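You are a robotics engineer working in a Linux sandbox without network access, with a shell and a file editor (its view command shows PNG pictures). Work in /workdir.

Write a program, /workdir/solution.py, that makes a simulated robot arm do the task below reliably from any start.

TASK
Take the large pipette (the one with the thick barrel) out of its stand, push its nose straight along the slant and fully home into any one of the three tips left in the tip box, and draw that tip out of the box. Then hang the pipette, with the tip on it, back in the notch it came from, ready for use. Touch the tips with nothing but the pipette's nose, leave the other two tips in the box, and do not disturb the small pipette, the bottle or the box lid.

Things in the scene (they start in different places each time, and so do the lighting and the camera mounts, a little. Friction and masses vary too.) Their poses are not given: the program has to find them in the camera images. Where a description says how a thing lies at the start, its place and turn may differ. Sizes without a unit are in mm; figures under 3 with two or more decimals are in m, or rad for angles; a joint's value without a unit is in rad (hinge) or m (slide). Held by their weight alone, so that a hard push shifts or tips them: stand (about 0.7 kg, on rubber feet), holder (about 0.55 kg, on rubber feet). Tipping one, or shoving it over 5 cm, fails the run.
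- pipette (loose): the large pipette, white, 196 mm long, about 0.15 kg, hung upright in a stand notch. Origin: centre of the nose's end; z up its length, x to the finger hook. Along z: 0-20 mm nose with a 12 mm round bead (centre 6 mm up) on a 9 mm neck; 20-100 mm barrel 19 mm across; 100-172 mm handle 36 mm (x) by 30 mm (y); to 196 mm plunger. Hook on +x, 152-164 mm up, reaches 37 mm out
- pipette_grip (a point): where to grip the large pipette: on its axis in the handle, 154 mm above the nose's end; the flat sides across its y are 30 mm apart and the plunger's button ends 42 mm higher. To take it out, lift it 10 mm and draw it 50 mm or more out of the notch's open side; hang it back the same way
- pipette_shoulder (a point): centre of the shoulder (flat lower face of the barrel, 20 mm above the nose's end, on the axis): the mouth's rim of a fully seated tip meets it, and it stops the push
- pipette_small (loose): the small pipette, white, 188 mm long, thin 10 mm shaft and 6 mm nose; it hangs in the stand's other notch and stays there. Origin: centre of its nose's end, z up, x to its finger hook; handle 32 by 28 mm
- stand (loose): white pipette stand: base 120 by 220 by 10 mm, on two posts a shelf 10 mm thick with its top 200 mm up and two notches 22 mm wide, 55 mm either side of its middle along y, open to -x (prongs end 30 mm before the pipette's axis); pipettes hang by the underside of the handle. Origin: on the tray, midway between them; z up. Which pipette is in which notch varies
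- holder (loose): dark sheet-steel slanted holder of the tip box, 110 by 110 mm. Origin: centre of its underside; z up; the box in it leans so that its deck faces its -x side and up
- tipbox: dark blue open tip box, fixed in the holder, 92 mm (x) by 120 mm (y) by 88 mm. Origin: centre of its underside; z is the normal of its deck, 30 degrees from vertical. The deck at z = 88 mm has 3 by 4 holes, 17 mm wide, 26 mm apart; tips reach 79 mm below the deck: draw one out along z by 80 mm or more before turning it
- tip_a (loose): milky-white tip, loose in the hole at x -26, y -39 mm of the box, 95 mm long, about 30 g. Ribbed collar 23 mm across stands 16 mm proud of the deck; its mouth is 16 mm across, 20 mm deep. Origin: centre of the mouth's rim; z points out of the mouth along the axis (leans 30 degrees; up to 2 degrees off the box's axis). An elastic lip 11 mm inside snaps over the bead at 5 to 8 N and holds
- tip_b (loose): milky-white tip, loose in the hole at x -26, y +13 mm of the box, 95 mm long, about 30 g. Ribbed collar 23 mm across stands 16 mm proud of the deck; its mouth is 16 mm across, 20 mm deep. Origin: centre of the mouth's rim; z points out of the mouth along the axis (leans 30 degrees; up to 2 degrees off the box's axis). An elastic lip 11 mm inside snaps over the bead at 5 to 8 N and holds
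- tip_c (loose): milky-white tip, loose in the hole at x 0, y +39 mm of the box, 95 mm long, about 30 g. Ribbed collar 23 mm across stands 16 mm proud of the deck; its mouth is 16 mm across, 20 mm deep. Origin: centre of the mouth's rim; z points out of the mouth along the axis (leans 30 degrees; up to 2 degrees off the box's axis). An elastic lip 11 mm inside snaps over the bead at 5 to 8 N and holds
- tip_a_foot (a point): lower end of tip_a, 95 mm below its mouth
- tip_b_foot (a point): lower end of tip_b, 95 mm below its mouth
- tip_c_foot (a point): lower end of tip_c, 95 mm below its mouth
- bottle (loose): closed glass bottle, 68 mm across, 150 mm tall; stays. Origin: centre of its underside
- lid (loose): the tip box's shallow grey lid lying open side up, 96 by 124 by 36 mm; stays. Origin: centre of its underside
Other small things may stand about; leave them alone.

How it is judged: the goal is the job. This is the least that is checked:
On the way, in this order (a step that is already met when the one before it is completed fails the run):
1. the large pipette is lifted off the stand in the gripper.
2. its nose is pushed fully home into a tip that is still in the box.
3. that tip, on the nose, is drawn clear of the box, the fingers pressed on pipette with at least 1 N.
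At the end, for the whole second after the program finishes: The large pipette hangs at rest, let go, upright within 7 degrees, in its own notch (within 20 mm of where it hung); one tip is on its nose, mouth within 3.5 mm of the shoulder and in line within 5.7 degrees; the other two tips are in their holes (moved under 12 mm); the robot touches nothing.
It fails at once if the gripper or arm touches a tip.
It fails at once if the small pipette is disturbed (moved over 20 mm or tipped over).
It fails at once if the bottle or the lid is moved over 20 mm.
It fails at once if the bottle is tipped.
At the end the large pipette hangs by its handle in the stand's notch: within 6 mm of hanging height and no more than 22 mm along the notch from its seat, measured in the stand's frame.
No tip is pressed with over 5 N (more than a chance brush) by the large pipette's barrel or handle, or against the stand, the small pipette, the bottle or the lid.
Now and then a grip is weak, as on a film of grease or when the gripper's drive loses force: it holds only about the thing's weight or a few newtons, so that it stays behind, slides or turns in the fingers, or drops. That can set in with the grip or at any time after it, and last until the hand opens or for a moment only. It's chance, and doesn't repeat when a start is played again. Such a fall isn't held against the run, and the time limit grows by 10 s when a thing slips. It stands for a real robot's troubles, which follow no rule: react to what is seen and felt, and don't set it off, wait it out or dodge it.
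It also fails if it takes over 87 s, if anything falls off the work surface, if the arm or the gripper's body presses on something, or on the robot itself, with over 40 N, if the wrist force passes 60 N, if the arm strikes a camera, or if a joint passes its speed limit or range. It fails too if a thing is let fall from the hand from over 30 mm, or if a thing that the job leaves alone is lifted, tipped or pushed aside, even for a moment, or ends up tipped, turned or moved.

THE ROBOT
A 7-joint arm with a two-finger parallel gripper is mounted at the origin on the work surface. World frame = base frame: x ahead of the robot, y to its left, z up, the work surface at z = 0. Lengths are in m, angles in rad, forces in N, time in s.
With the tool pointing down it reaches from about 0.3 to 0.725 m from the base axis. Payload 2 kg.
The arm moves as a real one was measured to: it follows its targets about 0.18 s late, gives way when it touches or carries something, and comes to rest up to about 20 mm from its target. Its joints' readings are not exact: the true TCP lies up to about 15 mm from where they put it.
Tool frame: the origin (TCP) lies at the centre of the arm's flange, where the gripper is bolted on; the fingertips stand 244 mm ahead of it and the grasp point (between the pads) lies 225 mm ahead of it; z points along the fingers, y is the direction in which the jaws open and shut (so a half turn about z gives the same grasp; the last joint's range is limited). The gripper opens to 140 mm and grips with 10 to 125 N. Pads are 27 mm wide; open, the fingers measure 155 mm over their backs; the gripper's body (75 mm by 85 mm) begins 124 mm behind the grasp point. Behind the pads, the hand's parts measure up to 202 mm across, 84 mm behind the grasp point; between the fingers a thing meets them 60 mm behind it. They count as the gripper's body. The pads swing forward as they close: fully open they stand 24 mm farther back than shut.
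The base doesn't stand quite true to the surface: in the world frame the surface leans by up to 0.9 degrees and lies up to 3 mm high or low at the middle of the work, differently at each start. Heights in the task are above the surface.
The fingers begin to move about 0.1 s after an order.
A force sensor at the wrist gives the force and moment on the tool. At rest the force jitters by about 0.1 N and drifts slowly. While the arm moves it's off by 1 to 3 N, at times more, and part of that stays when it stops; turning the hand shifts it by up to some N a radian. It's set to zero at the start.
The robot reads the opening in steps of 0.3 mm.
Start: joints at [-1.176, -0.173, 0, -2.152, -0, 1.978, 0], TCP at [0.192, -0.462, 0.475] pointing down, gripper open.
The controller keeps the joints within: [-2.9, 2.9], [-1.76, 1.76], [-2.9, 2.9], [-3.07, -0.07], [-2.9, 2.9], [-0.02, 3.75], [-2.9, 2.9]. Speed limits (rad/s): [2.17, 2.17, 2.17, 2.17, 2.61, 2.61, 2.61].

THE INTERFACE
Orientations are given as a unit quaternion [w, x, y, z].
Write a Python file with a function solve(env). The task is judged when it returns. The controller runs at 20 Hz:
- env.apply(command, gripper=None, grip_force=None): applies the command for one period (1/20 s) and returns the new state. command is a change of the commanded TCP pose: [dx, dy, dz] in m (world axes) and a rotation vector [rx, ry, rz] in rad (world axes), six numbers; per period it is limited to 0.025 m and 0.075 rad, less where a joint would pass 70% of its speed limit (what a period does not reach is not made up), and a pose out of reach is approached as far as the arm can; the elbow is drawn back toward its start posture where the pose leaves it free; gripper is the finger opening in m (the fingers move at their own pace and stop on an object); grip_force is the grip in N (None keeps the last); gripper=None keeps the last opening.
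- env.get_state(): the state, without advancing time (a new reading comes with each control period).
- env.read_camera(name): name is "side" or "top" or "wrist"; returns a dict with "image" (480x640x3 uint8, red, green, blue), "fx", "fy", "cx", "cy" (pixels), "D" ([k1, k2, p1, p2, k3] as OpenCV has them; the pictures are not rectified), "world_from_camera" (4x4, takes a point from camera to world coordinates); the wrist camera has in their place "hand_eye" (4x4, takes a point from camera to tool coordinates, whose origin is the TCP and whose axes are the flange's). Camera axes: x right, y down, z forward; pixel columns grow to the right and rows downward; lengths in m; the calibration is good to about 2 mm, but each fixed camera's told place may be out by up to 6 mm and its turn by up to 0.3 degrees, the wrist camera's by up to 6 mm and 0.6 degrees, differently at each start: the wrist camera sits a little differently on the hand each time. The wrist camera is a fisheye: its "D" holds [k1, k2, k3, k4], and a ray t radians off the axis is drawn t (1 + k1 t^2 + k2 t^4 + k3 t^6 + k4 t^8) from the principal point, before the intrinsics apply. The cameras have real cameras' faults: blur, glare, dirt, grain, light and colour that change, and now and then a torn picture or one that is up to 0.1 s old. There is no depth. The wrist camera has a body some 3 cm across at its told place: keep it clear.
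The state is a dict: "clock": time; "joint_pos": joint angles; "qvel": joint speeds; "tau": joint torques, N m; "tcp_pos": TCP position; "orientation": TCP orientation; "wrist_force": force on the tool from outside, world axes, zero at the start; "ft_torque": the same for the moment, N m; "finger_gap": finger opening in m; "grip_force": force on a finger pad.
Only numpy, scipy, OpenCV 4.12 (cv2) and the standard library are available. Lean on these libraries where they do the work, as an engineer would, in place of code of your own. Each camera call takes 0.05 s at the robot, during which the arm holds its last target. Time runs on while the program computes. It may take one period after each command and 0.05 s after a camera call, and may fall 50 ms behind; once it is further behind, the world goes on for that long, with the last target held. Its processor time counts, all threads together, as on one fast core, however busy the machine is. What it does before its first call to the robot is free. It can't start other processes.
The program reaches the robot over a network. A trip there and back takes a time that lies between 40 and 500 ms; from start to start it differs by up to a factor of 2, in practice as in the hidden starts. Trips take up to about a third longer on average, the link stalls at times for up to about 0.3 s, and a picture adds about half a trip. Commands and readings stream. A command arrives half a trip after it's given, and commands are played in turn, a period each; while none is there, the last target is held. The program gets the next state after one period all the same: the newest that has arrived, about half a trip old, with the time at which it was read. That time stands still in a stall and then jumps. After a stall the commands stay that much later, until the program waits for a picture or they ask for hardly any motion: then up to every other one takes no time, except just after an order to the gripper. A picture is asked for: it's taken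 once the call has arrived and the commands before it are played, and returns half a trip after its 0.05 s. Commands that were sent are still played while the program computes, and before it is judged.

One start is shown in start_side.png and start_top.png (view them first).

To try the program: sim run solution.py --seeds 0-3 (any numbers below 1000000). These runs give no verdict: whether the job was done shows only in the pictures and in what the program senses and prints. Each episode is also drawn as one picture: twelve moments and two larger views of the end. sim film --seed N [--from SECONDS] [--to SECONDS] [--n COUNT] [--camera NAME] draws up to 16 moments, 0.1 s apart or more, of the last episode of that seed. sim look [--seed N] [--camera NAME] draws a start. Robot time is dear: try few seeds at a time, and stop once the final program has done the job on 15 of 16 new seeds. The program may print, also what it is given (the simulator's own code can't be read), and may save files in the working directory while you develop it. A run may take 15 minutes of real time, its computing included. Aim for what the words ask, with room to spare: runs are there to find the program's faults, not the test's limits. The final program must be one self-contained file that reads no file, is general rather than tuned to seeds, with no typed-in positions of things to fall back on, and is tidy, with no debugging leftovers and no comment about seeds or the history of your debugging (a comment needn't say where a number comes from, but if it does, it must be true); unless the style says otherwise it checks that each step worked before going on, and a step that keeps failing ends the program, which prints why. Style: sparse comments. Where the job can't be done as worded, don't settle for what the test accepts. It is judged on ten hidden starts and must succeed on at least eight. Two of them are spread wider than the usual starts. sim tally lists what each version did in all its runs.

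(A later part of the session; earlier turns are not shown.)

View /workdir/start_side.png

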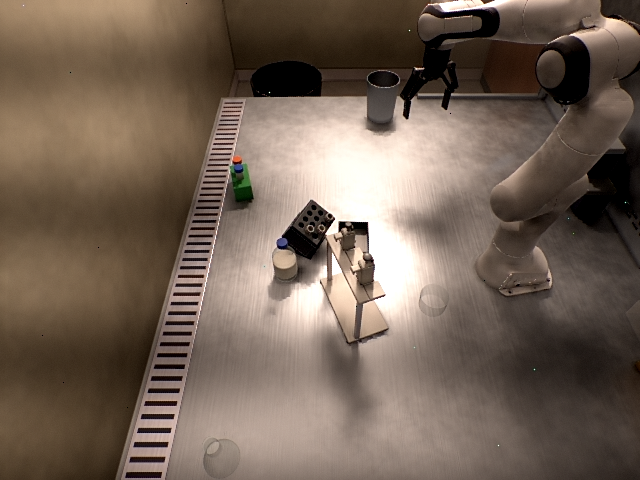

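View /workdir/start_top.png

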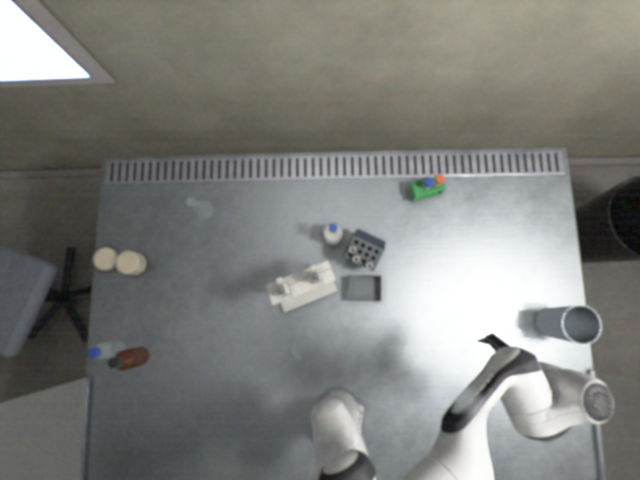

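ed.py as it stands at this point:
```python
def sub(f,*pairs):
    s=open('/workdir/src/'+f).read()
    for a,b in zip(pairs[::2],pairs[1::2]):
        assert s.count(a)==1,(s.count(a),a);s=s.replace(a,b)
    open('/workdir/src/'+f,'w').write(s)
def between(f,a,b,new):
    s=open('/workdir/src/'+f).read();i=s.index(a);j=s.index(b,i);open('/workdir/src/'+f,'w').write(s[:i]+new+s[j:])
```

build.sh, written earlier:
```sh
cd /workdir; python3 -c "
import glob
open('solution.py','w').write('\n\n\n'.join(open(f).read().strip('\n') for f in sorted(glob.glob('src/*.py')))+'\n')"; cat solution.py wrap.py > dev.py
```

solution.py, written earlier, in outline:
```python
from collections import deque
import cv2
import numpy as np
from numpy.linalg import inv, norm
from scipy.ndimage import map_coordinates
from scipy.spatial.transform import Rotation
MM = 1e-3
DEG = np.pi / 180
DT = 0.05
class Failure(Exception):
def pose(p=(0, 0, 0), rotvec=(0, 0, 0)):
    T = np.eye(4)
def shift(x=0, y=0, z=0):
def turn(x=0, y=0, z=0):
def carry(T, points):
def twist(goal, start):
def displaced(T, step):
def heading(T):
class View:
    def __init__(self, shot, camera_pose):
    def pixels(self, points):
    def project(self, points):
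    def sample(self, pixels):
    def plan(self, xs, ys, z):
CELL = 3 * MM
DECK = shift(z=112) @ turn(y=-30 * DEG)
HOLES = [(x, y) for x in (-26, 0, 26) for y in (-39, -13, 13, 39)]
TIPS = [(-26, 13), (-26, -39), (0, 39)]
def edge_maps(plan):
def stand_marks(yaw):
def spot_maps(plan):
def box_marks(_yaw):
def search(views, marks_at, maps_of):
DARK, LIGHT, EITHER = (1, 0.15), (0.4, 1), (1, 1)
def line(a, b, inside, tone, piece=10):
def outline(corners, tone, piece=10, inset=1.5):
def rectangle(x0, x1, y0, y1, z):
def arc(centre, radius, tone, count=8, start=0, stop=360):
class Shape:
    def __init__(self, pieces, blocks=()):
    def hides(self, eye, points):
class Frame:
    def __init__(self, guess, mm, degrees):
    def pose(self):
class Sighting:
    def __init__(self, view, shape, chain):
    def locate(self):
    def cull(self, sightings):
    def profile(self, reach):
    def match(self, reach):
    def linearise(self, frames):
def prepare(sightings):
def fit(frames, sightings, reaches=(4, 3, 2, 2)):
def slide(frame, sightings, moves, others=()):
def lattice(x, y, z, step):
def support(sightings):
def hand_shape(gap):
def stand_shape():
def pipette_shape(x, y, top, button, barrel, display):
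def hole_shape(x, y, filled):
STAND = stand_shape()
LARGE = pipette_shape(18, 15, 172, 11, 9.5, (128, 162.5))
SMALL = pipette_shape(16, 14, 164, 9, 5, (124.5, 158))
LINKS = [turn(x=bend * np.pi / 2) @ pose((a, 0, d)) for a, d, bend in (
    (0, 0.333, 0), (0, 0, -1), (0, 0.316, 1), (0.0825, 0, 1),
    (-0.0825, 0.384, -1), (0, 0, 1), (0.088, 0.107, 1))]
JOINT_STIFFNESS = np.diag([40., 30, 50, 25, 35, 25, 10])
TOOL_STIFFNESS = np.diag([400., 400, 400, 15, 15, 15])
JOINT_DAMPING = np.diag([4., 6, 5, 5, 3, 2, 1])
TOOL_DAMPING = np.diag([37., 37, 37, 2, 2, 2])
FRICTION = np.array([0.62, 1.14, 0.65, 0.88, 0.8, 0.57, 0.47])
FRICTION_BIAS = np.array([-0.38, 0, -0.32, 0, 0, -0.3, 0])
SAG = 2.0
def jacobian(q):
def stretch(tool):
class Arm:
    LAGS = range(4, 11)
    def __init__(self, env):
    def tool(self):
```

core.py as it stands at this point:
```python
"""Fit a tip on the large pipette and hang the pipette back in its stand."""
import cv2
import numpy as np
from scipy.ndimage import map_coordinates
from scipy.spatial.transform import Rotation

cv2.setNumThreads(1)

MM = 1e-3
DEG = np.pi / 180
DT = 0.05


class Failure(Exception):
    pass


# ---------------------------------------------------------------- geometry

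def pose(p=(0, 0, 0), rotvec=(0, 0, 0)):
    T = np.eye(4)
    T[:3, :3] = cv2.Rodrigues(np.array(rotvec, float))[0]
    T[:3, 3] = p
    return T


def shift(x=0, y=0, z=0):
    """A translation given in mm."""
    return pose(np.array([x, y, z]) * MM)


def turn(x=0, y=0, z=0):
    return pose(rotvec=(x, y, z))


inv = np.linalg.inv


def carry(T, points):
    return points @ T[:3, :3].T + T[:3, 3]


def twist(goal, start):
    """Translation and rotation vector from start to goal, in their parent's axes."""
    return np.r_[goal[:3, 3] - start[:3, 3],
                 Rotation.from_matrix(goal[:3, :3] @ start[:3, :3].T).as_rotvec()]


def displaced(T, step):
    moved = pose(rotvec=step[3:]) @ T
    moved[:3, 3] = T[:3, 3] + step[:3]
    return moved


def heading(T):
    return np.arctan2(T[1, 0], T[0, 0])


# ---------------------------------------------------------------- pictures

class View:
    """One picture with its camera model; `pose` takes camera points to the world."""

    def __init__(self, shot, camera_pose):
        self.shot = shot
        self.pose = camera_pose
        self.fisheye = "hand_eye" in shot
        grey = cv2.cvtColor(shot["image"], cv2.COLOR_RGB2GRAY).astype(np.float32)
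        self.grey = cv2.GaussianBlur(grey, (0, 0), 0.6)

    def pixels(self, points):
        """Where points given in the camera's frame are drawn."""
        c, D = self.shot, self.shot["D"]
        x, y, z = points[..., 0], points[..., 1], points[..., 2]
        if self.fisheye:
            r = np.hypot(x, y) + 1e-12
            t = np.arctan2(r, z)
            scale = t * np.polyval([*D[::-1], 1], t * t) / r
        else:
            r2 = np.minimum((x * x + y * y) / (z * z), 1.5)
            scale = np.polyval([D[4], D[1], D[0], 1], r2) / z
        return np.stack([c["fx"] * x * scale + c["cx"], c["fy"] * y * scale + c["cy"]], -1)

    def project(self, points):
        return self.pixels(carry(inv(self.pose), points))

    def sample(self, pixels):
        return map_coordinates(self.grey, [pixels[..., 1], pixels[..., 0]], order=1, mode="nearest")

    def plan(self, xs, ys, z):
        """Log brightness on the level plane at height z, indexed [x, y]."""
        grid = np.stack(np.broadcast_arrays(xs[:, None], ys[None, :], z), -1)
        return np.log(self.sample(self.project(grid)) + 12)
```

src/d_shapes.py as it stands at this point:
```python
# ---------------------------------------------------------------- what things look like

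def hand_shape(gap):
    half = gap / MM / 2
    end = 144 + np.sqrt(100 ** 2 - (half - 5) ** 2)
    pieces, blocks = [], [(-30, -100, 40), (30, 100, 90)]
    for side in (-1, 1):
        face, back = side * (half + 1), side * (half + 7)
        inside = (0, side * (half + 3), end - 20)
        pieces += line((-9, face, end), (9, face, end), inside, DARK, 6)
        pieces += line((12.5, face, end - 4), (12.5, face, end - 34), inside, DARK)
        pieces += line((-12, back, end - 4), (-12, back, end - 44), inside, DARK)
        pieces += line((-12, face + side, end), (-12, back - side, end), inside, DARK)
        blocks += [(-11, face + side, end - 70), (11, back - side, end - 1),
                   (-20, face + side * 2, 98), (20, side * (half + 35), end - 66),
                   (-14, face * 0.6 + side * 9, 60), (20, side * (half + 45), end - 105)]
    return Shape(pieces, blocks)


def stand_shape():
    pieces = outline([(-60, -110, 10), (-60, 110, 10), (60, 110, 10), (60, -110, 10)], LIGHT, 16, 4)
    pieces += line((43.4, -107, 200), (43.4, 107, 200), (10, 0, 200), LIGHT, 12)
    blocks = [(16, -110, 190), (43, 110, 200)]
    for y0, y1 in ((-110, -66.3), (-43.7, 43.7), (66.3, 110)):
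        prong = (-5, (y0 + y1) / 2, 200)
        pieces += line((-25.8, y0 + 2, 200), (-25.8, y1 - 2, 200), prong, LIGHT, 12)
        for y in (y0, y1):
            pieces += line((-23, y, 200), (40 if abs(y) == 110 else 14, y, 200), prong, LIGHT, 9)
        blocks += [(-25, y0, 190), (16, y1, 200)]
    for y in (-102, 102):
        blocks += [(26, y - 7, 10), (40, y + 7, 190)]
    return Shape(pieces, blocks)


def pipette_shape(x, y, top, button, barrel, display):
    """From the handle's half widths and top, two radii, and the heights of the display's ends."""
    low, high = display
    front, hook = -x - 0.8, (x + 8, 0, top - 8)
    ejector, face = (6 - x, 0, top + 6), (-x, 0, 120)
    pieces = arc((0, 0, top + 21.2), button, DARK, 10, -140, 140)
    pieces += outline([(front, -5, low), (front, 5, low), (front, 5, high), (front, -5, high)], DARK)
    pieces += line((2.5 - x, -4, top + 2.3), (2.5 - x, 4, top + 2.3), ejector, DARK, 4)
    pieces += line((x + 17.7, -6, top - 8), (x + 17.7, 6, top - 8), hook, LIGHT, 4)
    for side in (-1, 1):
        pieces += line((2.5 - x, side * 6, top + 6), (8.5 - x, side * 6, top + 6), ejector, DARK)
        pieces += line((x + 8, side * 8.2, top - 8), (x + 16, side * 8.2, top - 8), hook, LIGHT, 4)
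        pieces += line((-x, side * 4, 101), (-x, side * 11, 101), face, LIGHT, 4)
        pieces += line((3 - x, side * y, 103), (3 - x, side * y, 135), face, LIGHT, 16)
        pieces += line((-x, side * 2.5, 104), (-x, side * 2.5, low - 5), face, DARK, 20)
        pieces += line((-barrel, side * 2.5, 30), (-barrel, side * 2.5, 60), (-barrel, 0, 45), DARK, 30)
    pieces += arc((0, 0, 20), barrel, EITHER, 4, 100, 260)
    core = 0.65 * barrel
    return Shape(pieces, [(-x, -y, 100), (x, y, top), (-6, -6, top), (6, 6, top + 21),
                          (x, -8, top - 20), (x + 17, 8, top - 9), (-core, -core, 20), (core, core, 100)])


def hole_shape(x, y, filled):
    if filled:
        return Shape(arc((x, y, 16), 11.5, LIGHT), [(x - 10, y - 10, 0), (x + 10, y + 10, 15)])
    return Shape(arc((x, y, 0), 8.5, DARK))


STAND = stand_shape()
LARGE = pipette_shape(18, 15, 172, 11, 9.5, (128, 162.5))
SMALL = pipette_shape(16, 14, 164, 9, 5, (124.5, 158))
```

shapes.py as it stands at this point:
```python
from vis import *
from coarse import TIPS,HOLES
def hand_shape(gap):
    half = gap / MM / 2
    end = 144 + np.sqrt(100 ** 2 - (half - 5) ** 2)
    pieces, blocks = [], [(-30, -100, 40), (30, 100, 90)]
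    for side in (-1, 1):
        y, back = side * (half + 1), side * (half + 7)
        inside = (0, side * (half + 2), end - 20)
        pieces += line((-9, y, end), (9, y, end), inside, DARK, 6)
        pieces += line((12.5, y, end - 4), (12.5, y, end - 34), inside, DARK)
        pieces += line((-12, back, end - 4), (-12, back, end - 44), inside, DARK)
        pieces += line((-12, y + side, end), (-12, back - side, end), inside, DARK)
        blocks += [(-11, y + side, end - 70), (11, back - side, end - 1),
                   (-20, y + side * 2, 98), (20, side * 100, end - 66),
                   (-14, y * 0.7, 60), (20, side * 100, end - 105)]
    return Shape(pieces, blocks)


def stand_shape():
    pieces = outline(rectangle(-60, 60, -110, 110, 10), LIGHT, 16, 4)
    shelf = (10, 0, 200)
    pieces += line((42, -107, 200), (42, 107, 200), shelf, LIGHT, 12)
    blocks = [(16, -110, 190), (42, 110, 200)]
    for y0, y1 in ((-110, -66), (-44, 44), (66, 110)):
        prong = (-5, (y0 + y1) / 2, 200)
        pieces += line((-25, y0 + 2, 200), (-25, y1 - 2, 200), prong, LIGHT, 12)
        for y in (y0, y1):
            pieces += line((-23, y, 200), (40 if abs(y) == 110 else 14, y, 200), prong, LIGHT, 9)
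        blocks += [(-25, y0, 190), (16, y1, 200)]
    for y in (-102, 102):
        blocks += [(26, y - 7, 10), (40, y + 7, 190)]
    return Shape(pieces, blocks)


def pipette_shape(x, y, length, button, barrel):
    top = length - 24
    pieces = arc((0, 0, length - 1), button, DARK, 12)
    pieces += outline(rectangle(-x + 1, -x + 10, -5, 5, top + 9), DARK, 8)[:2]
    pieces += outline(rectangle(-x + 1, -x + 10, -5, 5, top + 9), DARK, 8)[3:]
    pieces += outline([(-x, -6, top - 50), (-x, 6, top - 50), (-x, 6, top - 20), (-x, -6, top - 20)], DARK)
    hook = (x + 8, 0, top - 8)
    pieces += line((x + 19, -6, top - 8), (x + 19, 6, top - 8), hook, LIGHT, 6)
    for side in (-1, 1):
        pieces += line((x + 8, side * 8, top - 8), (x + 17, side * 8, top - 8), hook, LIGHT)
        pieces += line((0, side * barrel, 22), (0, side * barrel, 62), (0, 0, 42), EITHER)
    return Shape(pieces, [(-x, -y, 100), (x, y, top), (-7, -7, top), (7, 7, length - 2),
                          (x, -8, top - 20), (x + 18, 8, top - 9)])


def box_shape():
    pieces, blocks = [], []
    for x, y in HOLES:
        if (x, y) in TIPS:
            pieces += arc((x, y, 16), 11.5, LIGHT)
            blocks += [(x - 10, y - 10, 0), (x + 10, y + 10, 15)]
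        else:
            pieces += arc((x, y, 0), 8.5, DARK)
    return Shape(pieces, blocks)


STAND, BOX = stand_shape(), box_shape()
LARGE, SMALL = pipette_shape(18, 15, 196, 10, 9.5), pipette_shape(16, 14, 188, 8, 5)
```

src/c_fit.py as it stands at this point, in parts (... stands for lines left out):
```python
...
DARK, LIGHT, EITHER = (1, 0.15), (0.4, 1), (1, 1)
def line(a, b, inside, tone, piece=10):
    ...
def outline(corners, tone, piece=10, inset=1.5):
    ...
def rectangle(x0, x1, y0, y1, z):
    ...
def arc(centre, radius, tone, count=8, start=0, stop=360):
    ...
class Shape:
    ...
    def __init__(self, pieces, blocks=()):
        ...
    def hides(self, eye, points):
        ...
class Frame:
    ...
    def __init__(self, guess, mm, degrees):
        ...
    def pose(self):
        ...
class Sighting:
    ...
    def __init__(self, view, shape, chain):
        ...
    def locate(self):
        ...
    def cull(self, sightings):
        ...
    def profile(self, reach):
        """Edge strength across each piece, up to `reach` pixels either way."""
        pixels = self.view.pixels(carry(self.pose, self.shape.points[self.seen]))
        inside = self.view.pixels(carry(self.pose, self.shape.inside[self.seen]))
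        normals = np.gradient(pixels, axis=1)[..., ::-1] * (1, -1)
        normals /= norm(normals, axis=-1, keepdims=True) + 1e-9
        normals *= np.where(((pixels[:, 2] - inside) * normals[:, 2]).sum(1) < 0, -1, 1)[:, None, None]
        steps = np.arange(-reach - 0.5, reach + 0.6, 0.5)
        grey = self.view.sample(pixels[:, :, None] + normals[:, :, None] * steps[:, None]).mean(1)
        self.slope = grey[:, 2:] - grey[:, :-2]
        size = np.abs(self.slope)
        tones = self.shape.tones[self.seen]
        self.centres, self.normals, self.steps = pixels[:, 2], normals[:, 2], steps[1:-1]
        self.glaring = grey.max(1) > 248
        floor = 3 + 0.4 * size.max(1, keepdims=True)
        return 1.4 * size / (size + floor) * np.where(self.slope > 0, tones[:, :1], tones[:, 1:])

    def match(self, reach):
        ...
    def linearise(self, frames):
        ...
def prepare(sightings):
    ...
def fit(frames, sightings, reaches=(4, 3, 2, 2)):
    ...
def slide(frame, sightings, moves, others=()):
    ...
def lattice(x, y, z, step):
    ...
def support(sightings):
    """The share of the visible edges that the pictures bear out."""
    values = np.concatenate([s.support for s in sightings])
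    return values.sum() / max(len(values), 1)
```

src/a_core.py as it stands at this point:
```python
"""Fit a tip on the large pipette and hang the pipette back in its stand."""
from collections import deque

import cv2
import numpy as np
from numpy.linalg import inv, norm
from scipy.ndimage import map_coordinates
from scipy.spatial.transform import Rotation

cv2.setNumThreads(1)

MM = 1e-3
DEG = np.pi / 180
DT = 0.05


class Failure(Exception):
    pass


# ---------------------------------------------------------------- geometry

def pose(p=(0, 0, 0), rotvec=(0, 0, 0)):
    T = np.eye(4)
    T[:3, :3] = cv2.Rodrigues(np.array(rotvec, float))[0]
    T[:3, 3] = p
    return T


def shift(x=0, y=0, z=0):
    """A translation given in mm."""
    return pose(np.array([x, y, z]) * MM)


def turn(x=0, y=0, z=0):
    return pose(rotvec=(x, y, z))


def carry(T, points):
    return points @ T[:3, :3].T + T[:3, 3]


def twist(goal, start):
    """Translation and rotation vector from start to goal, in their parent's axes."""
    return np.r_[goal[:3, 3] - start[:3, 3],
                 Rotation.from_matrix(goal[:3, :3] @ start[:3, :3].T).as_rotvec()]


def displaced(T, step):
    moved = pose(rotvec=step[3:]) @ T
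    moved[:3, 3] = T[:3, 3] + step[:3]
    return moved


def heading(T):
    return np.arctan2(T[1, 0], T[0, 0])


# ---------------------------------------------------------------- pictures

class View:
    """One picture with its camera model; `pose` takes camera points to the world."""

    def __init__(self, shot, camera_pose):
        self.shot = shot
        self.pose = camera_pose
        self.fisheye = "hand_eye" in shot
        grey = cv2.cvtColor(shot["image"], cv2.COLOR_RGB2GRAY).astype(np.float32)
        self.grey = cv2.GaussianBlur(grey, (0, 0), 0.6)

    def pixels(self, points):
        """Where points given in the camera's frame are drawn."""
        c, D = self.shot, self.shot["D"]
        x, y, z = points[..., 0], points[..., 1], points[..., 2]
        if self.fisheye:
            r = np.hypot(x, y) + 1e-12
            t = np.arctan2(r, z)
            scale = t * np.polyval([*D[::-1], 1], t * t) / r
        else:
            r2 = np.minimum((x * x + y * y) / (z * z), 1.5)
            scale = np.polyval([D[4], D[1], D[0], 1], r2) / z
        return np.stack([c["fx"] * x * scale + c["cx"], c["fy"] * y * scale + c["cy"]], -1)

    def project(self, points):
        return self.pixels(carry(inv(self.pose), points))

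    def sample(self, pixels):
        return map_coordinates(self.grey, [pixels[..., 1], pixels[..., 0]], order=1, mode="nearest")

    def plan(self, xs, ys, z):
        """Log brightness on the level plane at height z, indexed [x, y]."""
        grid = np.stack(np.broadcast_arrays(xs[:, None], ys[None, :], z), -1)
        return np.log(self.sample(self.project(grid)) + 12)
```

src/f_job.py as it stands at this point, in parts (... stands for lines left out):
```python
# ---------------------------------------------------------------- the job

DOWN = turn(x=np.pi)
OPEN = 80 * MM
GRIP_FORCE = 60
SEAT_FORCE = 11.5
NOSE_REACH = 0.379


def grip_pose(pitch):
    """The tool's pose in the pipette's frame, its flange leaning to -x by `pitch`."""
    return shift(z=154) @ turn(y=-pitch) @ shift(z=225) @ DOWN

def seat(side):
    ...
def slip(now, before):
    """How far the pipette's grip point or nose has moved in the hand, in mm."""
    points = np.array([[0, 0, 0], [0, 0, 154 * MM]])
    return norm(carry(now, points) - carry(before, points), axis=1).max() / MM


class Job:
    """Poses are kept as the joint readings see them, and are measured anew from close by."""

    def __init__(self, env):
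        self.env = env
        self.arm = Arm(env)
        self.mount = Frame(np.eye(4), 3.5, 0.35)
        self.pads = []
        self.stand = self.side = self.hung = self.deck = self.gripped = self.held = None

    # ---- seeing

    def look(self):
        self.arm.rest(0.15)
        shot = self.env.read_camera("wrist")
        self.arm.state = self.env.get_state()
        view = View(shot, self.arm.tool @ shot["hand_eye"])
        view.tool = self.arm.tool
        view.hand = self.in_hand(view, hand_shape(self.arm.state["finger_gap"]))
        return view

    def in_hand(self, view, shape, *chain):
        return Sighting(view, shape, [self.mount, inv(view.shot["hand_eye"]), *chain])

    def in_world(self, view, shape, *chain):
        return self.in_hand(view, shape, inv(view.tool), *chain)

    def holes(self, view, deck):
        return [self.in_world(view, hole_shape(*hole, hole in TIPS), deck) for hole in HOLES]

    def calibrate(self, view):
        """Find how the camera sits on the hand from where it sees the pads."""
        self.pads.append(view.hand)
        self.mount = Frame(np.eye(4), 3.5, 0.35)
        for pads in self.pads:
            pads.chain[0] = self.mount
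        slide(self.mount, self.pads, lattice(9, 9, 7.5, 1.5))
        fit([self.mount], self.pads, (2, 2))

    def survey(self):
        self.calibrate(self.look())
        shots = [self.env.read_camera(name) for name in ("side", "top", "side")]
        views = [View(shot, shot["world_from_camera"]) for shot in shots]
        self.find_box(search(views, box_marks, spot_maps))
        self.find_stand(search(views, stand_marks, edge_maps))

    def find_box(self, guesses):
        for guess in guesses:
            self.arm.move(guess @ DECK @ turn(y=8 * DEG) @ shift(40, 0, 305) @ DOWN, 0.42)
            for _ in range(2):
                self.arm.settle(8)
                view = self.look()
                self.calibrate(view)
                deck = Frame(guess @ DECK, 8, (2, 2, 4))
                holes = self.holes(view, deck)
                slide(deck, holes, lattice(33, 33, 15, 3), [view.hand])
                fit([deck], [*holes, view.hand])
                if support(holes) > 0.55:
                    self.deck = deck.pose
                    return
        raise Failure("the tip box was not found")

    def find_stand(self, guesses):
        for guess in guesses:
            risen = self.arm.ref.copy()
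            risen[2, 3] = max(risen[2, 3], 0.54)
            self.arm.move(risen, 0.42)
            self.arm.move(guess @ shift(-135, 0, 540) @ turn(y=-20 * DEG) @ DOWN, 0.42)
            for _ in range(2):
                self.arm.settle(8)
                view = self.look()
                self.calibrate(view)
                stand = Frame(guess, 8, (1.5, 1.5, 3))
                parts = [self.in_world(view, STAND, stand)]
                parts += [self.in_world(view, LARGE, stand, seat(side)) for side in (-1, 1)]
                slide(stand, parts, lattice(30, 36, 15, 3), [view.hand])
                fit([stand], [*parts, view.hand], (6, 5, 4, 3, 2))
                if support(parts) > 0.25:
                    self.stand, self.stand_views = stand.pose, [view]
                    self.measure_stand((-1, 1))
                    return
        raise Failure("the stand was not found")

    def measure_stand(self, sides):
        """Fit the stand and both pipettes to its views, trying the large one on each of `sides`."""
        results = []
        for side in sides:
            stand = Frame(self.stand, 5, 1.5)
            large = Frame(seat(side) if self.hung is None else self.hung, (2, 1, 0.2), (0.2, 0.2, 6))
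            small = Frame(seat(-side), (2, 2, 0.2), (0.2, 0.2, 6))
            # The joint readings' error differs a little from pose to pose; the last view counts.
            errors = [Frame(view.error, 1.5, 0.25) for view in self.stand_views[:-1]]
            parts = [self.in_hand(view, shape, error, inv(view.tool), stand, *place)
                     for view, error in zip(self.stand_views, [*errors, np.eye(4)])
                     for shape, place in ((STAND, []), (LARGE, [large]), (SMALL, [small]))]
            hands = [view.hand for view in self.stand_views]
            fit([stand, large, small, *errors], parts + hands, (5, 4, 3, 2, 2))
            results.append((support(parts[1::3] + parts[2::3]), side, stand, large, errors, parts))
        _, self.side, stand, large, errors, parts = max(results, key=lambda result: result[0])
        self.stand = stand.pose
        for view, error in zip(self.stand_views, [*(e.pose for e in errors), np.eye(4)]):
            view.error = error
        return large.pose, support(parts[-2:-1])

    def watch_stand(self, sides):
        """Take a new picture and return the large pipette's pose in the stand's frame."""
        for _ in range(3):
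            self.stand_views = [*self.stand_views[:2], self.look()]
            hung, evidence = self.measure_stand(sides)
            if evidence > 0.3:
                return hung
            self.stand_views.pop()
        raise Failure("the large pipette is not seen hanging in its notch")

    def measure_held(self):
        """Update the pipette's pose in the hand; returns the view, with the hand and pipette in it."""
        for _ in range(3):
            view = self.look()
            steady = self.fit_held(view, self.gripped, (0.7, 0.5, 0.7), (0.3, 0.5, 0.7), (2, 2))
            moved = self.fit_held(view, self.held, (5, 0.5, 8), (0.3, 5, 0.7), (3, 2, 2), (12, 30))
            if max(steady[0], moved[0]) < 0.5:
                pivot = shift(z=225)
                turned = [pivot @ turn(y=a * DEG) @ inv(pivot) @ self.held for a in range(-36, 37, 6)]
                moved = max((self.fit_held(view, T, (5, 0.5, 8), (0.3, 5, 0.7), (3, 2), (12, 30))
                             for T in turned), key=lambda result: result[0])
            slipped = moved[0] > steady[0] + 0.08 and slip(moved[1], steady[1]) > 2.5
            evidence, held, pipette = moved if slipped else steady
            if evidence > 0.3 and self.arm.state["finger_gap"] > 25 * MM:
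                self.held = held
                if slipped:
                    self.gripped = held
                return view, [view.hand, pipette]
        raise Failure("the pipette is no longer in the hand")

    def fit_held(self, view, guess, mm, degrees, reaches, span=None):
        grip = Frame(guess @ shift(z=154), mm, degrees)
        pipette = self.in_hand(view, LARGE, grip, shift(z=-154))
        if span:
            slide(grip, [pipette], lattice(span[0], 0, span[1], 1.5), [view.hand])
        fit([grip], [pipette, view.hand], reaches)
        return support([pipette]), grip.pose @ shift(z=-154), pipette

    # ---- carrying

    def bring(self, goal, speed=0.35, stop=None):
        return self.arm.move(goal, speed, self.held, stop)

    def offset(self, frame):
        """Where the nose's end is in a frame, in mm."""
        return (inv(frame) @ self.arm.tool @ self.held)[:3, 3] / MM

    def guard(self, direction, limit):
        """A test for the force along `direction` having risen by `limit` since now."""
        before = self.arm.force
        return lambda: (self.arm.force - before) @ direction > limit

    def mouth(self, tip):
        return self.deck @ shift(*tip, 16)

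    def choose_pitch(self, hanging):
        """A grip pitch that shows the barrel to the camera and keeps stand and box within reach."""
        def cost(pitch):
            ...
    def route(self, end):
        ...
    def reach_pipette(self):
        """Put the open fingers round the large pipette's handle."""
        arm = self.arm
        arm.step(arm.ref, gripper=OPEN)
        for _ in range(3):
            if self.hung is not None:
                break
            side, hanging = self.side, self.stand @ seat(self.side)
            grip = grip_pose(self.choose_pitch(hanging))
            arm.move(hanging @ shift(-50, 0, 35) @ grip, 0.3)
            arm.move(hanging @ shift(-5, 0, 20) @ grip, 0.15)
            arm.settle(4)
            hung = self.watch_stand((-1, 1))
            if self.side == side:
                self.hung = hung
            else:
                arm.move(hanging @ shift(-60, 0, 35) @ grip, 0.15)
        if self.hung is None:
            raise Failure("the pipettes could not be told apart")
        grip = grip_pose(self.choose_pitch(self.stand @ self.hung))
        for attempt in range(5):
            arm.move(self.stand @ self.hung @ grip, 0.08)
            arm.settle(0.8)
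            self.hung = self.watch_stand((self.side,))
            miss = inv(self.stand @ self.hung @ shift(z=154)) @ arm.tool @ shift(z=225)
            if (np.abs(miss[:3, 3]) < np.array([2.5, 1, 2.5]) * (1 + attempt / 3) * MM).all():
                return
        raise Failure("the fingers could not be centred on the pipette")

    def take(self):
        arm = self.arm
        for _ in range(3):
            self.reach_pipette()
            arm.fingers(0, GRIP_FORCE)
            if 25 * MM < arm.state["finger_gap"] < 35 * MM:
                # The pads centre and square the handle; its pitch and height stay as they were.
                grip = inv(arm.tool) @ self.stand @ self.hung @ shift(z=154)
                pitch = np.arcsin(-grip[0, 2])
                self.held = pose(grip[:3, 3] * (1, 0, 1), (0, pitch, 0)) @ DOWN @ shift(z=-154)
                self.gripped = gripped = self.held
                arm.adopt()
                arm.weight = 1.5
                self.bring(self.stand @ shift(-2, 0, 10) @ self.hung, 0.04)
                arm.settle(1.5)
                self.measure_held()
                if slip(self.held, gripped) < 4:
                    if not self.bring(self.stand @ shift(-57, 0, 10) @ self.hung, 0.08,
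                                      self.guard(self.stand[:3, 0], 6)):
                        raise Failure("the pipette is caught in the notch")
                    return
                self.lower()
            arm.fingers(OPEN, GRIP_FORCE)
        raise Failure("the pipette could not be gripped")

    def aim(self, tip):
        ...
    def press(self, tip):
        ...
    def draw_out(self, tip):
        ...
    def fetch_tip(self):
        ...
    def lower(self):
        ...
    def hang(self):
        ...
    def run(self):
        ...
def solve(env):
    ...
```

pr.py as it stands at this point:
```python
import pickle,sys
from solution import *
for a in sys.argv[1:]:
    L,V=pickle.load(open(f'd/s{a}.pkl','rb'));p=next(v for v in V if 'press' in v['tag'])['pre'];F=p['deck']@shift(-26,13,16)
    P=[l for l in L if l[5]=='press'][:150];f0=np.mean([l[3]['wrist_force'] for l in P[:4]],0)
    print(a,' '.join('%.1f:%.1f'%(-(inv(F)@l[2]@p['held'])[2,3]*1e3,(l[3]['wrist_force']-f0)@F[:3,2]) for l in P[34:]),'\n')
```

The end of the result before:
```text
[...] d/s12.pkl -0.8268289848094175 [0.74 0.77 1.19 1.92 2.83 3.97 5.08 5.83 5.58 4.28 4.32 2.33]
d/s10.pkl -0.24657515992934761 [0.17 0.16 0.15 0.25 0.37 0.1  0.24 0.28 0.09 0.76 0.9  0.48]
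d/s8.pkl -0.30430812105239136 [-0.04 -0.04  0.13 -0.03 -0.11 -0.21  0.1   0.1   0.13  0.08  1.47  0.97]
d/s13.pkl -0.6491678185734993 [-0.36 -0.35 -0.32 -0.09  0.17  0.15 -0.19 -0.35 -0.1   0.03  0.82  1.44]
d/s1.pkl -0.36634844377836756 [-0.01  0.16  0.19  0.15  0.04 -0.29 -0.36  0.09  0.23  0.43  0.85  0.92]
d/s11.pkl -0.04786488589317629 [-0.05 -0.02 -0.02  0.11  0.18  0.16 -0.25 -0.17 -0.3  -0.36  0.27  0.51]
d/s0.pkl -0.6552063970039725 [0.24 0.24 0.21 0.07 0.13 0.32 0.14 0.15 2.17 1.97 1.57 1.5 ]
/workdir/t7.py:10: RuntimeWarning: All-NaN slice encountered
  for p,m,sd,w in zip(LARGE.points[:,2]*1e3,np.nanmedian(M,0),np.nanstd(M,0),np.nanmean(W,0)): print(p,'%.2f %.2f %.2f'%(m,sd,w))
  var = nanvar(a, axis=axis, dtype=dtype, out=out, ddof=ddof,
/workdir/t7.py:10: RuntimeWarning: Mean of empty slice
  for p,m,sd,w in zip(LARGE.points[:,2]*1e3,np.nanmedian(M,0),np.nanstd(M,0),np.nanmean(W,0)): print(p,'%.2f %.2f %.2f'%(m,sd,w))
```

```bash
cd /workdir; export OPENBLAS_NUM_THREADS=1; python3 - <<'E'
from ed import *
sub('a_core.py','''def heading(T):
    return np.arctan2(T[1, 0], T[0, 0])


''','','''    def __init__(self, shot, camera_pose):
        self.shot = shot
        self.pose = camera_pose
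        self.fisheye = "hand_eye" in shot
''','''    def __init__(self, shot, tool=None):
        self.shot, self.tool = shot, tool
        self.fisheye = "hand_eye" in shot
        self.hand, self.tool_error = None, np.eye(4)
''','One picture with its camera model; `pose` takes camera points to the world.','One picture with its camera model and, for the wrist camera, the tool\'s pose.',
'''    def project(self, points):
        return self.pixels(carry(inv(self.pose), points))

''','','        return np.log(self.sample(self.project(grid)) + 12)','        return np.log(self.sample(self.pixels(carry(inv(self.shot["world_from_camera"]), grid))) + 12)')
sub('d_shapes.py','line((-x, side * 4, 101), (-x, side * 11, 101), face','line((0.4 - x, side * 4, 102), (0.4 - x, side * 11, 102), face',
'line((3 - x, side * y, 103), (3 - x, side * y, 135), face','line((-x, side * (y - 0.5), 103), (-x, side * (y - 0.5), 135), face',
'line((-x, side * 2.5, 104), (-x, side * 2.5, low - 5)','line((-x, side * 3.3, 104), (-x, side * 3.3, low - 5)',
'[(-x, -y, 100), (x, y, top)','[(0.5 - x, -y, 100), (x, y, top)',
'        return Shape(arc((x, y, 16), 11.5, LIGHT), [(x - 10, y - 10, 0), (x + 10, y + 10, 15)])','''        # Seen from -x, only these parts of the collar's rim are sharp.
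        rim = arc((x, y, 16), 11.5, LIGHT, 6, -110, 110) + arc((x, y, 16), 7.7, DARK, 2, 120, 240)
        return Shape(rim, [(x - 10, y - 10, 0), (x + 10, y + 10, 15)])''')
sub('c_fit.py','floor = 3 + 0.4 * size.max(1, keepdims=True)','floor = 1.5 + 0.01 * grey.mean(1, keepdims=True) + 0.4 * size.max(1, keepdims=True)')
between('c_fit.py','def slide','    values = np','''def slide(frame, sightings, moves, others=(), turns=(np.eye(4),)):
    """Set a frame's guess to the one of `turns` and `moves` (mm, its own axes) that meets most edges."""
    start, results = frame.guess, []
    for turned in turns:
        frame.guess = start @ turned
        prepare([*sightings, *others])
        score = np.zeros(len(moves))
        for s in sightings:
            s.match(1)
            offsets = s.linearise([frame])[1][:, :3] / frame.spread[:3] @ moves.T * MM
            reach = np.ceil(np.abs(offsets).max(initial=1))
            columns = (2 * (offsets + reach) + 0.5).astype(int)
            score += np.take_along_axis(s.profile(reach), columns, 1).sum(0)
        results.append((score.max(), frame.guess @ shift(*moves[score.argmax()])))
    frame.guess = max(results, key=itemgetter(0))[1]


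def lattice(x, y, z, steps):
    axes = [step * np.arange(-(r // step), r // step + 1) for r, step in zip((x, y, z), np.ones(3) * steps)]
    return np.stack(np.meshgrid(*axes), -1).reshape(-1, 3)


def support(sightings, least=1):
    """The share of the visible edges, counted as `least` or more, that the pictures bear out."""
''')
sub('c_fit.py','max(len(values), 1)','max(len(values), least)')
sub('a_core.py','from collections import deque\n','from collections import deque\nfrom operator import itemgetter\n')
sub('f_job.py','View(shot, self.arm.tool @ shot["hand_eye"])\n        view.tool = self.arm.tool','View(shot, self.arm.tool)',
'''        shots = [self.env.read_camera(name) for name in ("side", "top", "side")]
        views = [View(shot, shot["world_from_camera"]) for shot in shots]
''','''        views = [View(self.env.read_camera(name)) for name in ("side", "top", "side")]
''','lattice(33, 33, 15, 3), [view.hand])','lattice(40, 40, 16, (2, 2, 8)), [view.hand], YAWS)','support(holes) > 0.55','support(holes) > 0.48',
'lattice(30, 36, 15, 3), [view.hand])','lattice(28, 36, 15, (2, 2, 5)), [view.hand], YAWS[2:-2])',
'Frame(view.error,','Frame(view.tool_error,','view.error = error','view.tool_error = error',
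'max(results, key=lambda result: result[0])','max(results, key=itemgetter(0))',
'stand = Frame(self.stand, 5, 1.5)','stand = Frame(self.stand, 5, 1.5) if self.held is None else Frame(self.stand, 1.5, 0.3)',
'SEAT_FORCE = 11.5\n','PUSH_LIMIT = 11\nLAST_TRY = 64\nYAWS = [turn(z=a * DEG) for a in range(-12, 13, 3)]\nPITCHES = [turn(y=a * DEG) for a in range(-44, 45, 2)]\n')
between('f_job.py','    def measure_held','    # ---- carrying','''    def measure_held(self):
        """Update the pipette's pose in the hand; returns the view, with the hand and pipette in it."""
        for attempt in range(4):
            view = self.look()
            evidence, held, pipette = self.fit_held(view, self.gripped, 0.6, (0.3, 0.4, 0.7))
            grip = Frame(self.gripped @ shift(z=154), 1, 1)
            slide(grip, [self.in_hand(view, LARGE, grip, shift(z=-154))], lattice(6, 0, 36, (1, 1, 1.5)),
                  [view.hand], PITCHES if evidence < 0.55 else PITCHES[20:-20])
            moved = self.fit_held(view, grip.pose @ shift(z=-154), (1, 0.5, 3), (0.3, 2, 0.7))
            slipped = evidence < 0.8 * moved[0] and slip(moved[1], held) > 2
            if slipped:
                evidence, held, pipette = moved
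            # A slip counts only if a second picture shows it too.
            if evidence > 0.33 and (attempt or not slipped) and self.arm.state["finger_gap"] > 24 * MM:
                self.held = held
                if slipped:
                    self.gripped = held
                return view, [view.hand, pipette]
        raise Failure("the pipette is no longer seen in the hand")

    def fit_held(self, view, guess, mm, degrees):
        grip = Frame(guess @ shift(z=154), mm, degrees)
        pipette = self.in_hand(view, LARGE, grip, shift(z=-154))
        fit([grip], [pipette, view.hand], (2, 2))
        return support([pipette], 25), grip.pose @ shift(z=-154), pipette

    def fit_shelf(self, view, near):
        """The stand's pose in a view past the held pipette, and how well the picture bears it out."""
        shelf = Frame(self.stand @ shift(z=200), (1.5, 1.5, 1), 0.2)
        small = Frame(seat(-self.side), 1, (0.2, 0.2, 6))
        parts = [self.in_world(view, STAND, shelf, shift(z=-200)),
                 self.in_world(view, SMALL, shelf, shift(z=-200), small)]
        fit([shelf, small], parts + near)
        return shelf.pose @ shift(z=-200), support(parts[:1])

    def fit_deck(self, view, near):
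        deck = Frame(self.deck, (4, 4, 0.7), 0.3)
        holes = self.holes(view, deck)
        slide(deck, holes, lattice(10, 10, 0, 1), near)
        fit([deck], holes + near, (3, 2, 2))
        return deck.pose, holes

''')
s=open('src/f_job.py').read();s=s[:s.index('    def take(self)')]+'''    def release(self):
        self.arm.weight = 0.0
        self.arm.fingers(OPEN, GRIP_FORCE)
        self.stand_views = []

    def take(self):
        arm = self.arm
        for _ in range(4):
            self.reach_pipette()
            arm.fingers(0, GRIP_FORCE)
            arm.adopt()
            # The pads centre and square the handle; its pitch and height stay as they were.
            grip = inv(arm.tool) @ self.stand @ self.hung @ shift(z=154)
            first = pose(grip[:3, 3] * (1, 0, 1), (0, np.arcsin(-grip[0, 2]), 0)) @ DOWN @ shift(z=-154)
            self.held = self.gripped = first
            if 25 * MM < arm.state["finger_gap"] < 35 * MM and arm.state["grip_force"] > GRIP_FORCE / 3:
                arm.weight = 1.5
                lifted = shift(-2, 0, 12) @ self.hung
                lifted[1, 3] = seat(self.side)[1, 3]
                self.bring(self.stand @ lifted, 0.04)
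                arm.settle(1.5, 0.8)
                self.stand_evidence = self.fit_shelf(*self.measure_held())[1]
                if slip(self.held, first) < 4:
                    caught = self.guard(self.stand[:3, 0], 6)
                    if not self.bring(self.stand @ shift(-55, 0, 3) @ lifted, 0.07, caught):
                        raise Failure("the pipette is caught in the notch")
                    return
                self.lower()
            self.release()
        raise Failure("the pipette could not be gripped")

    def aim(self, tip):
        """Bring the nose over a tip's mouth, by pictures that show both; False if it won't stay there."""
        for attempt in range(5):
            self.bring(self.mouth(tip) @ shift(z=10 if attempt else 22), 0.06 if attempt else 0.2)
            self.arm.settle(1.5 if attempt else 4, 1.0, NOSE_REACH)
            deck, holes = self.fit_deck(*self.measure_held())
            if not self.usable(tip):
                return False
            if support(holes) > 0.35:
                self.deck = deck
                if attempt and norm(self.offset(self.mouth(tip))[:2]) < 3.5:
                    return True
        return False

    def usable(self, tip):
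        """Whether the grip is still firm, and straight enough to push with."""
        return (self.arm.state["grip_force"] > GRIP_FORCE / 3 and abs(self.held[0, 2] - np.sin(self.pitch)) < 0.17
                and self.held[2, 3] < NOSE_REACH + 15 * MM
                and stretch(self.mouth(tip) @ shift(z=-20) @ inv(self.held)) > 0.205)

    def press(self, tip, gently):
        """Push the nose into a tip until the lip has snapped over the bead and the shoulder stops it."""
        arm, mouth = self.arm, self.mouth(tip)
        axis, free, held = mouth[:3, 2], arm.force, self.held
        self.bring(mouth @ shift(z=4), 0.03)
        self.bring(mouth @ shift(z=-12), 0.025, self.guard(axis, 3.5))
        arm.rest(0.2)
        if self.offset(mouth)[2] > -4:
            return False
        ref, push, trace, home = arm.ref, 0.0, [], False
        unit_push = force_at(-axis, ref[:3, :3] @ held[:3, 3])
        for _ in range(140):
            depth, force = -self.offset(mouth)[2], (arm.force - free) @ axis
            if arm.fresh:
                trace.append((depth, force))
            snapped = gently and depth > 17 and any(f > 3.2 and 3.2 < depth - d < 8 for d, f in trace)
            enough = 2.5 if snapped else PUSH_LIMIT - 1
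            stopped = len(trace) > 5 and all(f > enough and depth - d < 0.3 for d, f in trace[-5:])
            if stopped or depth > 29:
                home = stopped and depth > 16
                break
            if snapped or force > enough:
                push += np.clip(0.15 * (enough + 1 - force), -0.6, 0.15)
            else:
                push += 0.11
                ref = pose(-0.12 * MM * axis) @ ref
            arm.step(ref, servo=False, wrench=push * unit_push)
        arm.adopt()
        self.measure_held()
        return home and slip(self.held, held) < 3

    def draw_out(self, tip):
        """Back off along the slant; True if the tip came along."""
        mouth = self.mouth(tip)
        along = self.arm.ref @ self.held
        depth = (inv(mouth) @ along)[2, 3]
        for height, speed in ((5, 0.05), (125, 0.14)):
            goal = pose((height * MM - depth) * mouth[:3, 2]) @ along
            if height * MM > depth and not self.bring(goal, speed, self.guard(-mouth[:3, 2], 20)):
                raise Failure("the tip is jammed in the box")
        self.arm.settle(5, 1.0, NOSE_REACH)
        holes = self.fit_deck(*self.measure_held())[1]
        return support([holes[HOLES.index(tip)]], 6) < 0.4

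    def fetch_tip(self):
        """From the notch's front to the box and back; True if a tip is now on the nose."""
        tip, fitted = TIPS[0], False
        clear = self.mouth(tip) @ shift(z=125)
        for waypoint in (*self.route(clear), clear):
            self.bring(waypoint)
        self.measure_held()
        for attempt in range(4):
            if fitted or attempt and self.late() or not (self.usable(tip) and self.aim(tip)):
                break
            fitted = self.press(tip, gently=attempt == 0) and self.draw_out(tip)
        if not fitted:
            self.draw_out(tip)
        for waypoint in reversed(self.route(clear)):
            self.bring(waypoint)
        self.measure_held()
        return fitted

    def late(self):
        return self.arm.state["clock"] > LAST_TRY

    def lower(self):
        """Set the handle down on the shelf; True once the shelf is felt to bear it."""
        place = inv(self.stand) @ self.arm.ref @ self.held
        borne, pressed = (self.guard(self.stand[:3, 2], limit) for limit in (1, 4))
        for height in range(99, 86, -3):
            place[2, 3] = height * MM
            self.bring(self.stand @ place, 0.025, pressed)
            self.arm.rest(0.35)
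            if borne():
                return True
        return False

    def hang(self):
        arm = self.arm
        place = seat(self.side) @ shift(x=-1.5)
        for _ in range(5):
            self.bring(self.stand @ place @ shift(-56, 0, 22), 0.25)
            arm.settle(3, 1.0)
            before = self.held
            self.stand = self.fit_shelf(*self.measure_held())[0]
            if slip(self.held, before) > 8:
                continue
            self.bring(self.stand @ place @ shift(-45, 0, 20), 0.04)
            arm.settle(1, 1.2, 0.3)
            entered = self.bring(self.stand @ place @ shift(z=18), 0.04, self.guard(-self.stand[:3, 0], 3))
            arm.settle(1.5, 0.6, 0.3)
            # A stand that is being pushed over hardly shows in the force, so look before letting go.
            stand, evidence = self.fit_shelf(*self.measure_held())
            handle = (inv(stand @ place) @ arm.tool @ self.held @ shift(z=90))[:2, 3]
            if entered and evidence > 0.65 * self.stand_evidence and norm(handle) < 6 * MM and self.lower():
                self.hung = place
                self.release()
                return
            self.bring(shift(z=max(118 - self.offset(self.stand)[2], 0)) @ arm.ref @ self.held, 0.05)
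            self.bring(self.stand @ place @ shift(-56, 0, 22), 0.06)
        raise Failure("the pipette could not be hung in its notch")

    def run(self):
        self.survey()
        for _ in range(3):
            self.take()
            fitted = self.fetch_tip()
            self.hang()
            if fitted or self.late():
                break
        self.arm.move(self.stand @ shift(-10, 0, 25) @ inv(self.stand) @ self.arm.ref, 0.15)
        self.arm.settle(4, 0.6)
        self.watch_stand((self.side,))
        if not fitted:
            raise Failure("no tip could be seated on the nose")


'''+s[s.index('def solve'):];open('src/f_job.py','w').write(s)
sub('f_job.py','''        grip = grip_pose(self.choose_pitch(self.stand @ self.hung))
''','''        self.pitch = self.choose_pitch(self.stand @ self.hung)
        pads = shift(z=225)
''','''            arm.move(self.stand @ self.hung @ grip, 0.08)
            arm.settle(0.8)''','''            arm.move(self.stand @ self.hung @ grip_pose(self.pitch) @ pads, 0.1, pads)
            arm.settle(0.8, 1.2)''','arm.tool @ shift(z=225)','arm.tool @ pads',
'        self.stand = self.side = self.hung = self.deck = self.gripped = self.held = None\n','''        self.stand_views = []
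        self.stand = self.stand_evidence = self.deck = None
        self.side = self.hung = None  # the large pipette's notch, and its pose in the stand's frame
        self.pitch = self.gripped = self.held = None  # its pose in the tool's frame: as gripped, as last seen
''')
E
sh build.sh; cat > replay.py <<'E'
import pickle,glob,time,sys
from types import SimpleNamespace as N
from solution import *
np.set_printoptions(precision=1,suppress=True,linewidth=200)
def job(v):
    j=Job.__new__(Job);j.arm=N(state=dict(finger_gap=v['gap']),tool=v['tool']);j.mount=Frame(v['pre']['mount'],1,1)
    for k in('held','stand','deck','side'): setattr(j,k,v['pre'][k])
    j.gripped=j.held
    def look():
        w=View(v['shot'],v['tool']);w.hand=j.in_hand(w,hand_shape(v['gap']));return w
    j.look=look;return j
if __name__=='__main__':
  rng=np.random.default_rng(0);ER=[]
  for a in sys.argv[1:]:
    L,V=pickle.load(open(f'd/s{a}.pkl','rb'));H=[v for v in V if 'measure_held' in v['tag']];g=H[0]['pre']['held'];d=H[0]['pre']['deck'];o=[];E=[];done=0
    for v in H:
        j=job(v);j.gripped=g;w,near=j.measure_held();h=j.held;o.append((round(support(near[1:])*100),round(float((h-g)[0,3]*1e3),1),'SLIP'*(j.gripped is not g)))
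        if 'press' in v['tag']: done=1
        if 'aim' in v['tag'] and not done: j.deck=d;d,holes=j.fit_deck(w,near);ha=h;su=support(holes)
        if 'draw' in v['tag']: j.deck=d;hs=j.fit_deck(w,near)[1];dr=np.array([support([hs[HOLES.index(t)]],6) for t in TIPS])*100
        for dz,da in ((rng.uniform(-18,25),0),(rng.uniform(-5,5),rng.uniform(-35,35)),(rng.uniform(-5,5),rng.uniform(-3,3))):
            j.gripped=shift(z=225)@turn(y=da*DEG)@shift(z=-225-dz)@h
            try: j.measure_held();e=slip(j.held,h)
            except Failure: e=99
            E.append(e)
            if e>4: print('   bad',v['tag'],round(dz,1),round(da,1),round(e,1),(j.held-h)[:3,3]*1e3)
    F=d@shift(-26,13,16);P=np.array([(inv(F)@l[2]@ha)[:3,3]*1e3 for l in L if l[5]=='press'][:150]);z=P[:,2].min()
    print(a,o,'deck',round(su,2),dr,'lip',P[np.argmax(P[:,2]<z+5)][:2],'home',round(z,1),'slip err',np.percentile(E,[50,90]))
E
time python3 replay.py 0 1 8 10 11 12 13 14 15
```

```text
   bad take measure_held 15.6 -2.3 -32.1 14.4 [10.5 -0.7 -9.9]
   bad take measure_held 15.6 -4.8 1.9 13.0 [11.1 -0.3 -6.8]
   bad aim measure_held 22.4 21.2 0 31.5 [ 27.8  -0.1 -14.9]
   bad aim measure_held 22.4 0.4 2.6 6.3 [ 6.2 -0.4 -1.1]
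   bad aim measure_held 24.0 17.1 0 11.0 [10.8 -0.3 -2.1]
   bad aim measure_held 24.0 -4.7 1.4 4.5 [ 3.5 -0.3 -2.8]
   bad press measure_held 28.2 -10.4 0 6.9 [ 5.1 -0.4 -4.6]
   bad press measure_held 28.2 3.6 2.9 9.7 [ 8.6 -0.2 -4.4]
0 [(51, 0.3, ''), (56, 1.1, ''), (55, 0.6, ''), (55, 0.8, ''), (59, 0.9, ''), (47, 0.5, '')] deck 0.77 [14.7 48.2 17.9] lip [ 1.6 -0.3] home -19.6 slip err [ 3.3 13.4]
   bad aim measure_held 21.9 -4.7 0 4.2 [0.7 0.1 4.1]
   bad aim measure_held 21.9 -0.1 27.3 6.2 [ 1.4 -0.1 -5.7]
   bad aim measure_held 21.9 4.3 -0.9 4.4 [-1.2  0.1 -4.3]
   bad draw_out measure_held 31.7 -4.4 -1.0 4.3 [-2.2 -0.1  3.7]
   bad hang measure_held 35.9 -0.5 20.7 4.2 [-0.3  0.1 -3.9]
   bad hang measure_held 35.9 -2.7 -2.7 7.2 [-7.  -0.   1.8]
1 [(66, 0.7, ''), (73, 1.4, ''), (74, 1.3, ''), (69, 0.9, ''), (71, 1.3, ''), (62, 0.2, '')] deck 0.79 [28.9 65.4 72.2] lip [ 1.3 -1. ] home -21.5 slip err [1.4 5. ]
   bad aim measure_held 23.2 10.9 0 11.0 [ -1.3  -0.4 -10.9]
   bad aim measure_held 23.2 -3.0 30.9 5.0 [-0.4 -0.6 -4.4]
   bad aim measure_held 23.2 -1.3 -2.4 6.5 [-6.5  0.1  0.5]
   bad aim measure_held 25.5 4.3 -4.2 13.3 [-12.1   0.1  -5.6]
   bad press measure_held 30.1 1.2 34.7 4.7 [ 1.9 -0.5 -4.1]
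   bad press measure_held 30.1 4.5 -0.2 4.1 [-0.2 -0.3 -4. ]
   bad hang measure_held 38.4 -3.9 1.4 4.2 [ 2.2 -0.5  3.6]
8 [(71, 0.4, ''), (60, 0.3, ''), (59, -0.2, ''), (61, 0.6, ''), (65, 0.6, ''), (69, 1.0, '')] deck 0.83 [10.6 75.9 63.5] lip [ 1.1 -0.6] home -20.6 slip err [2.4 7.9]
   bad aim measure_held 23.1 3.9 1.9 4.7 [ 3.2 -0.2 -3.4]
10 [(71, -0.0, ''), (79, -0.0, ''), (77, 0.1, ''), (76, -0.3, ''), (83, -0.1, ''), (71, 0.2, '')] deck 0.89 [13.3 75.7 80.8] lip [ 1.3 -0.6] home -21.2 slip err [1.5 2.9]
   bad hang measure_held 43.2 -17.6 0 15.2 [-14.4   0.1   4.7]
   bad hang measure_held 43.2 -1.3 -29.5 14.7 [-14.5   0.1   2.5]
11 [(71, 0.1, ''), (75, 1.1, ''), (75, 1.0, ''), (79, 1.6, ''), (78, 1.4, ''), (77, 1.0, ''), (59, 0.8, '')] deck 0.82 [ 5.6 65.1 54.3] lip [2.1 1.4] home -21.6 slip err [1.3 3.9]
   bad take measure_held 16.0 12.2 0 5.4 [0.2 0.2 5. ]
   bad aim measure_held 22.4 4.8 1.7 4.3 [ 0.4  0.1 -3.9]
   bad aim measure_held 25.0 -4.7 0 4.8 [0.6 0.1 4.8]
   bad press measure_held 33.1 4.3 1.5 4.7 [ 2.7  0.2 -3.8]
   bad aim measure_held 34.7 19.0 0 13.2 [-6.9  0.3 11.3]
   bad draw_out measure_held 46.0 6.6 0 6.2 [-1.  -0.  -6.1]
   bad draw_out measure_held 46.0 -4.9 19.1 7.5 [ 1.  -0.3 -7.2]
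   bad draw_out measure_held 46.0 4.8 0.5 4.4 [ 0.6  0.2 -4.3]
   bad hang measure_held 50.7 -4.3 0 4.1 [ 0.5 -0.3  4.1]
   bad hang measure_held 50.7 -3.1 12.1 34.4 [34.3  0.3 -1.4]
12 [(63, -0.4, ''), (56, -0.6, ''), (55, -0.5, ''), (58, -0.8, ''), (55, 0.0, ''), (53, -0.2, ''), (56, -0.1, ''), (57, -0.1, ''), (50, 0.1, ''), (59, -0.6, '')] deck 0.65 [ 6.9 77.6  0. ] lip [ 0.2 -0.8] home -24.7 slip err [2.5 6.3]
   bad aim measure_held 25.1 4.1 1.6 4.5 [ 2.7 -0.2 -3.6]
13 [(67, 0.2, ''), (70, 0.6, ''), (69, 0.6, ''), (69, 0.8, ''), (67, 0.9, ''), (59, 0.7, '')] deck 0.86 [ 5.4 78.6 78.7] lip [ 1.2 -0.4] home -20.4 slip err [1.  2.5]
   bad take measure_held 14.9 -0.1 2.9 6.4 [6.3 0.1 0.4]
   bad hang measure_held 35.9 16.4 0 14.2 [11.2  0.1 -8.8]
14 [(66, -0.0, ''), (70, 2.1, ''), (70, 1.6, ''), (68, 2.3, ''), (64, 1.7, ''), (54, 0.8, '')] deck 0.79 [16.3 79.1 76.7] lip [ 0.8 -1.1] home -22.3 slip err [2.1 4.5]
   bad aim measure_held 27.2 -0.2 2.2 4.4 [ 4.4 -0.   0.2]
   bad draw_out measure_held 36.0 -4.3 -1.7 5.4 [-4.  -0.2  3.6]
   bad hang measure_held 41.6 7.2 0 7.7 [-7.6  0.1  1. ]
   bad hang measure_held 41.6 -3.8 30.4 13.9 [-13.8  -0.1  -0.7]
   bad hang measure_held 41.6 1.8 1.9 4.3 [ 4.   0.3 -1.6]
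15 [(60, -0.6, ''), (70, 1.0, ''), (71, 0.9, ''), (71, 1.1, ''), (68, 1.4, ''), (68, 1.1, ''), (55, 0.6, '')] deck 0.81 [21.5 82.2 76.6] lip [ 1.3 -0.8] home -21.4 slip err [2.9 5.4]

real	0m30.316s
user	0m29.571s
sys	0m0.282s
```

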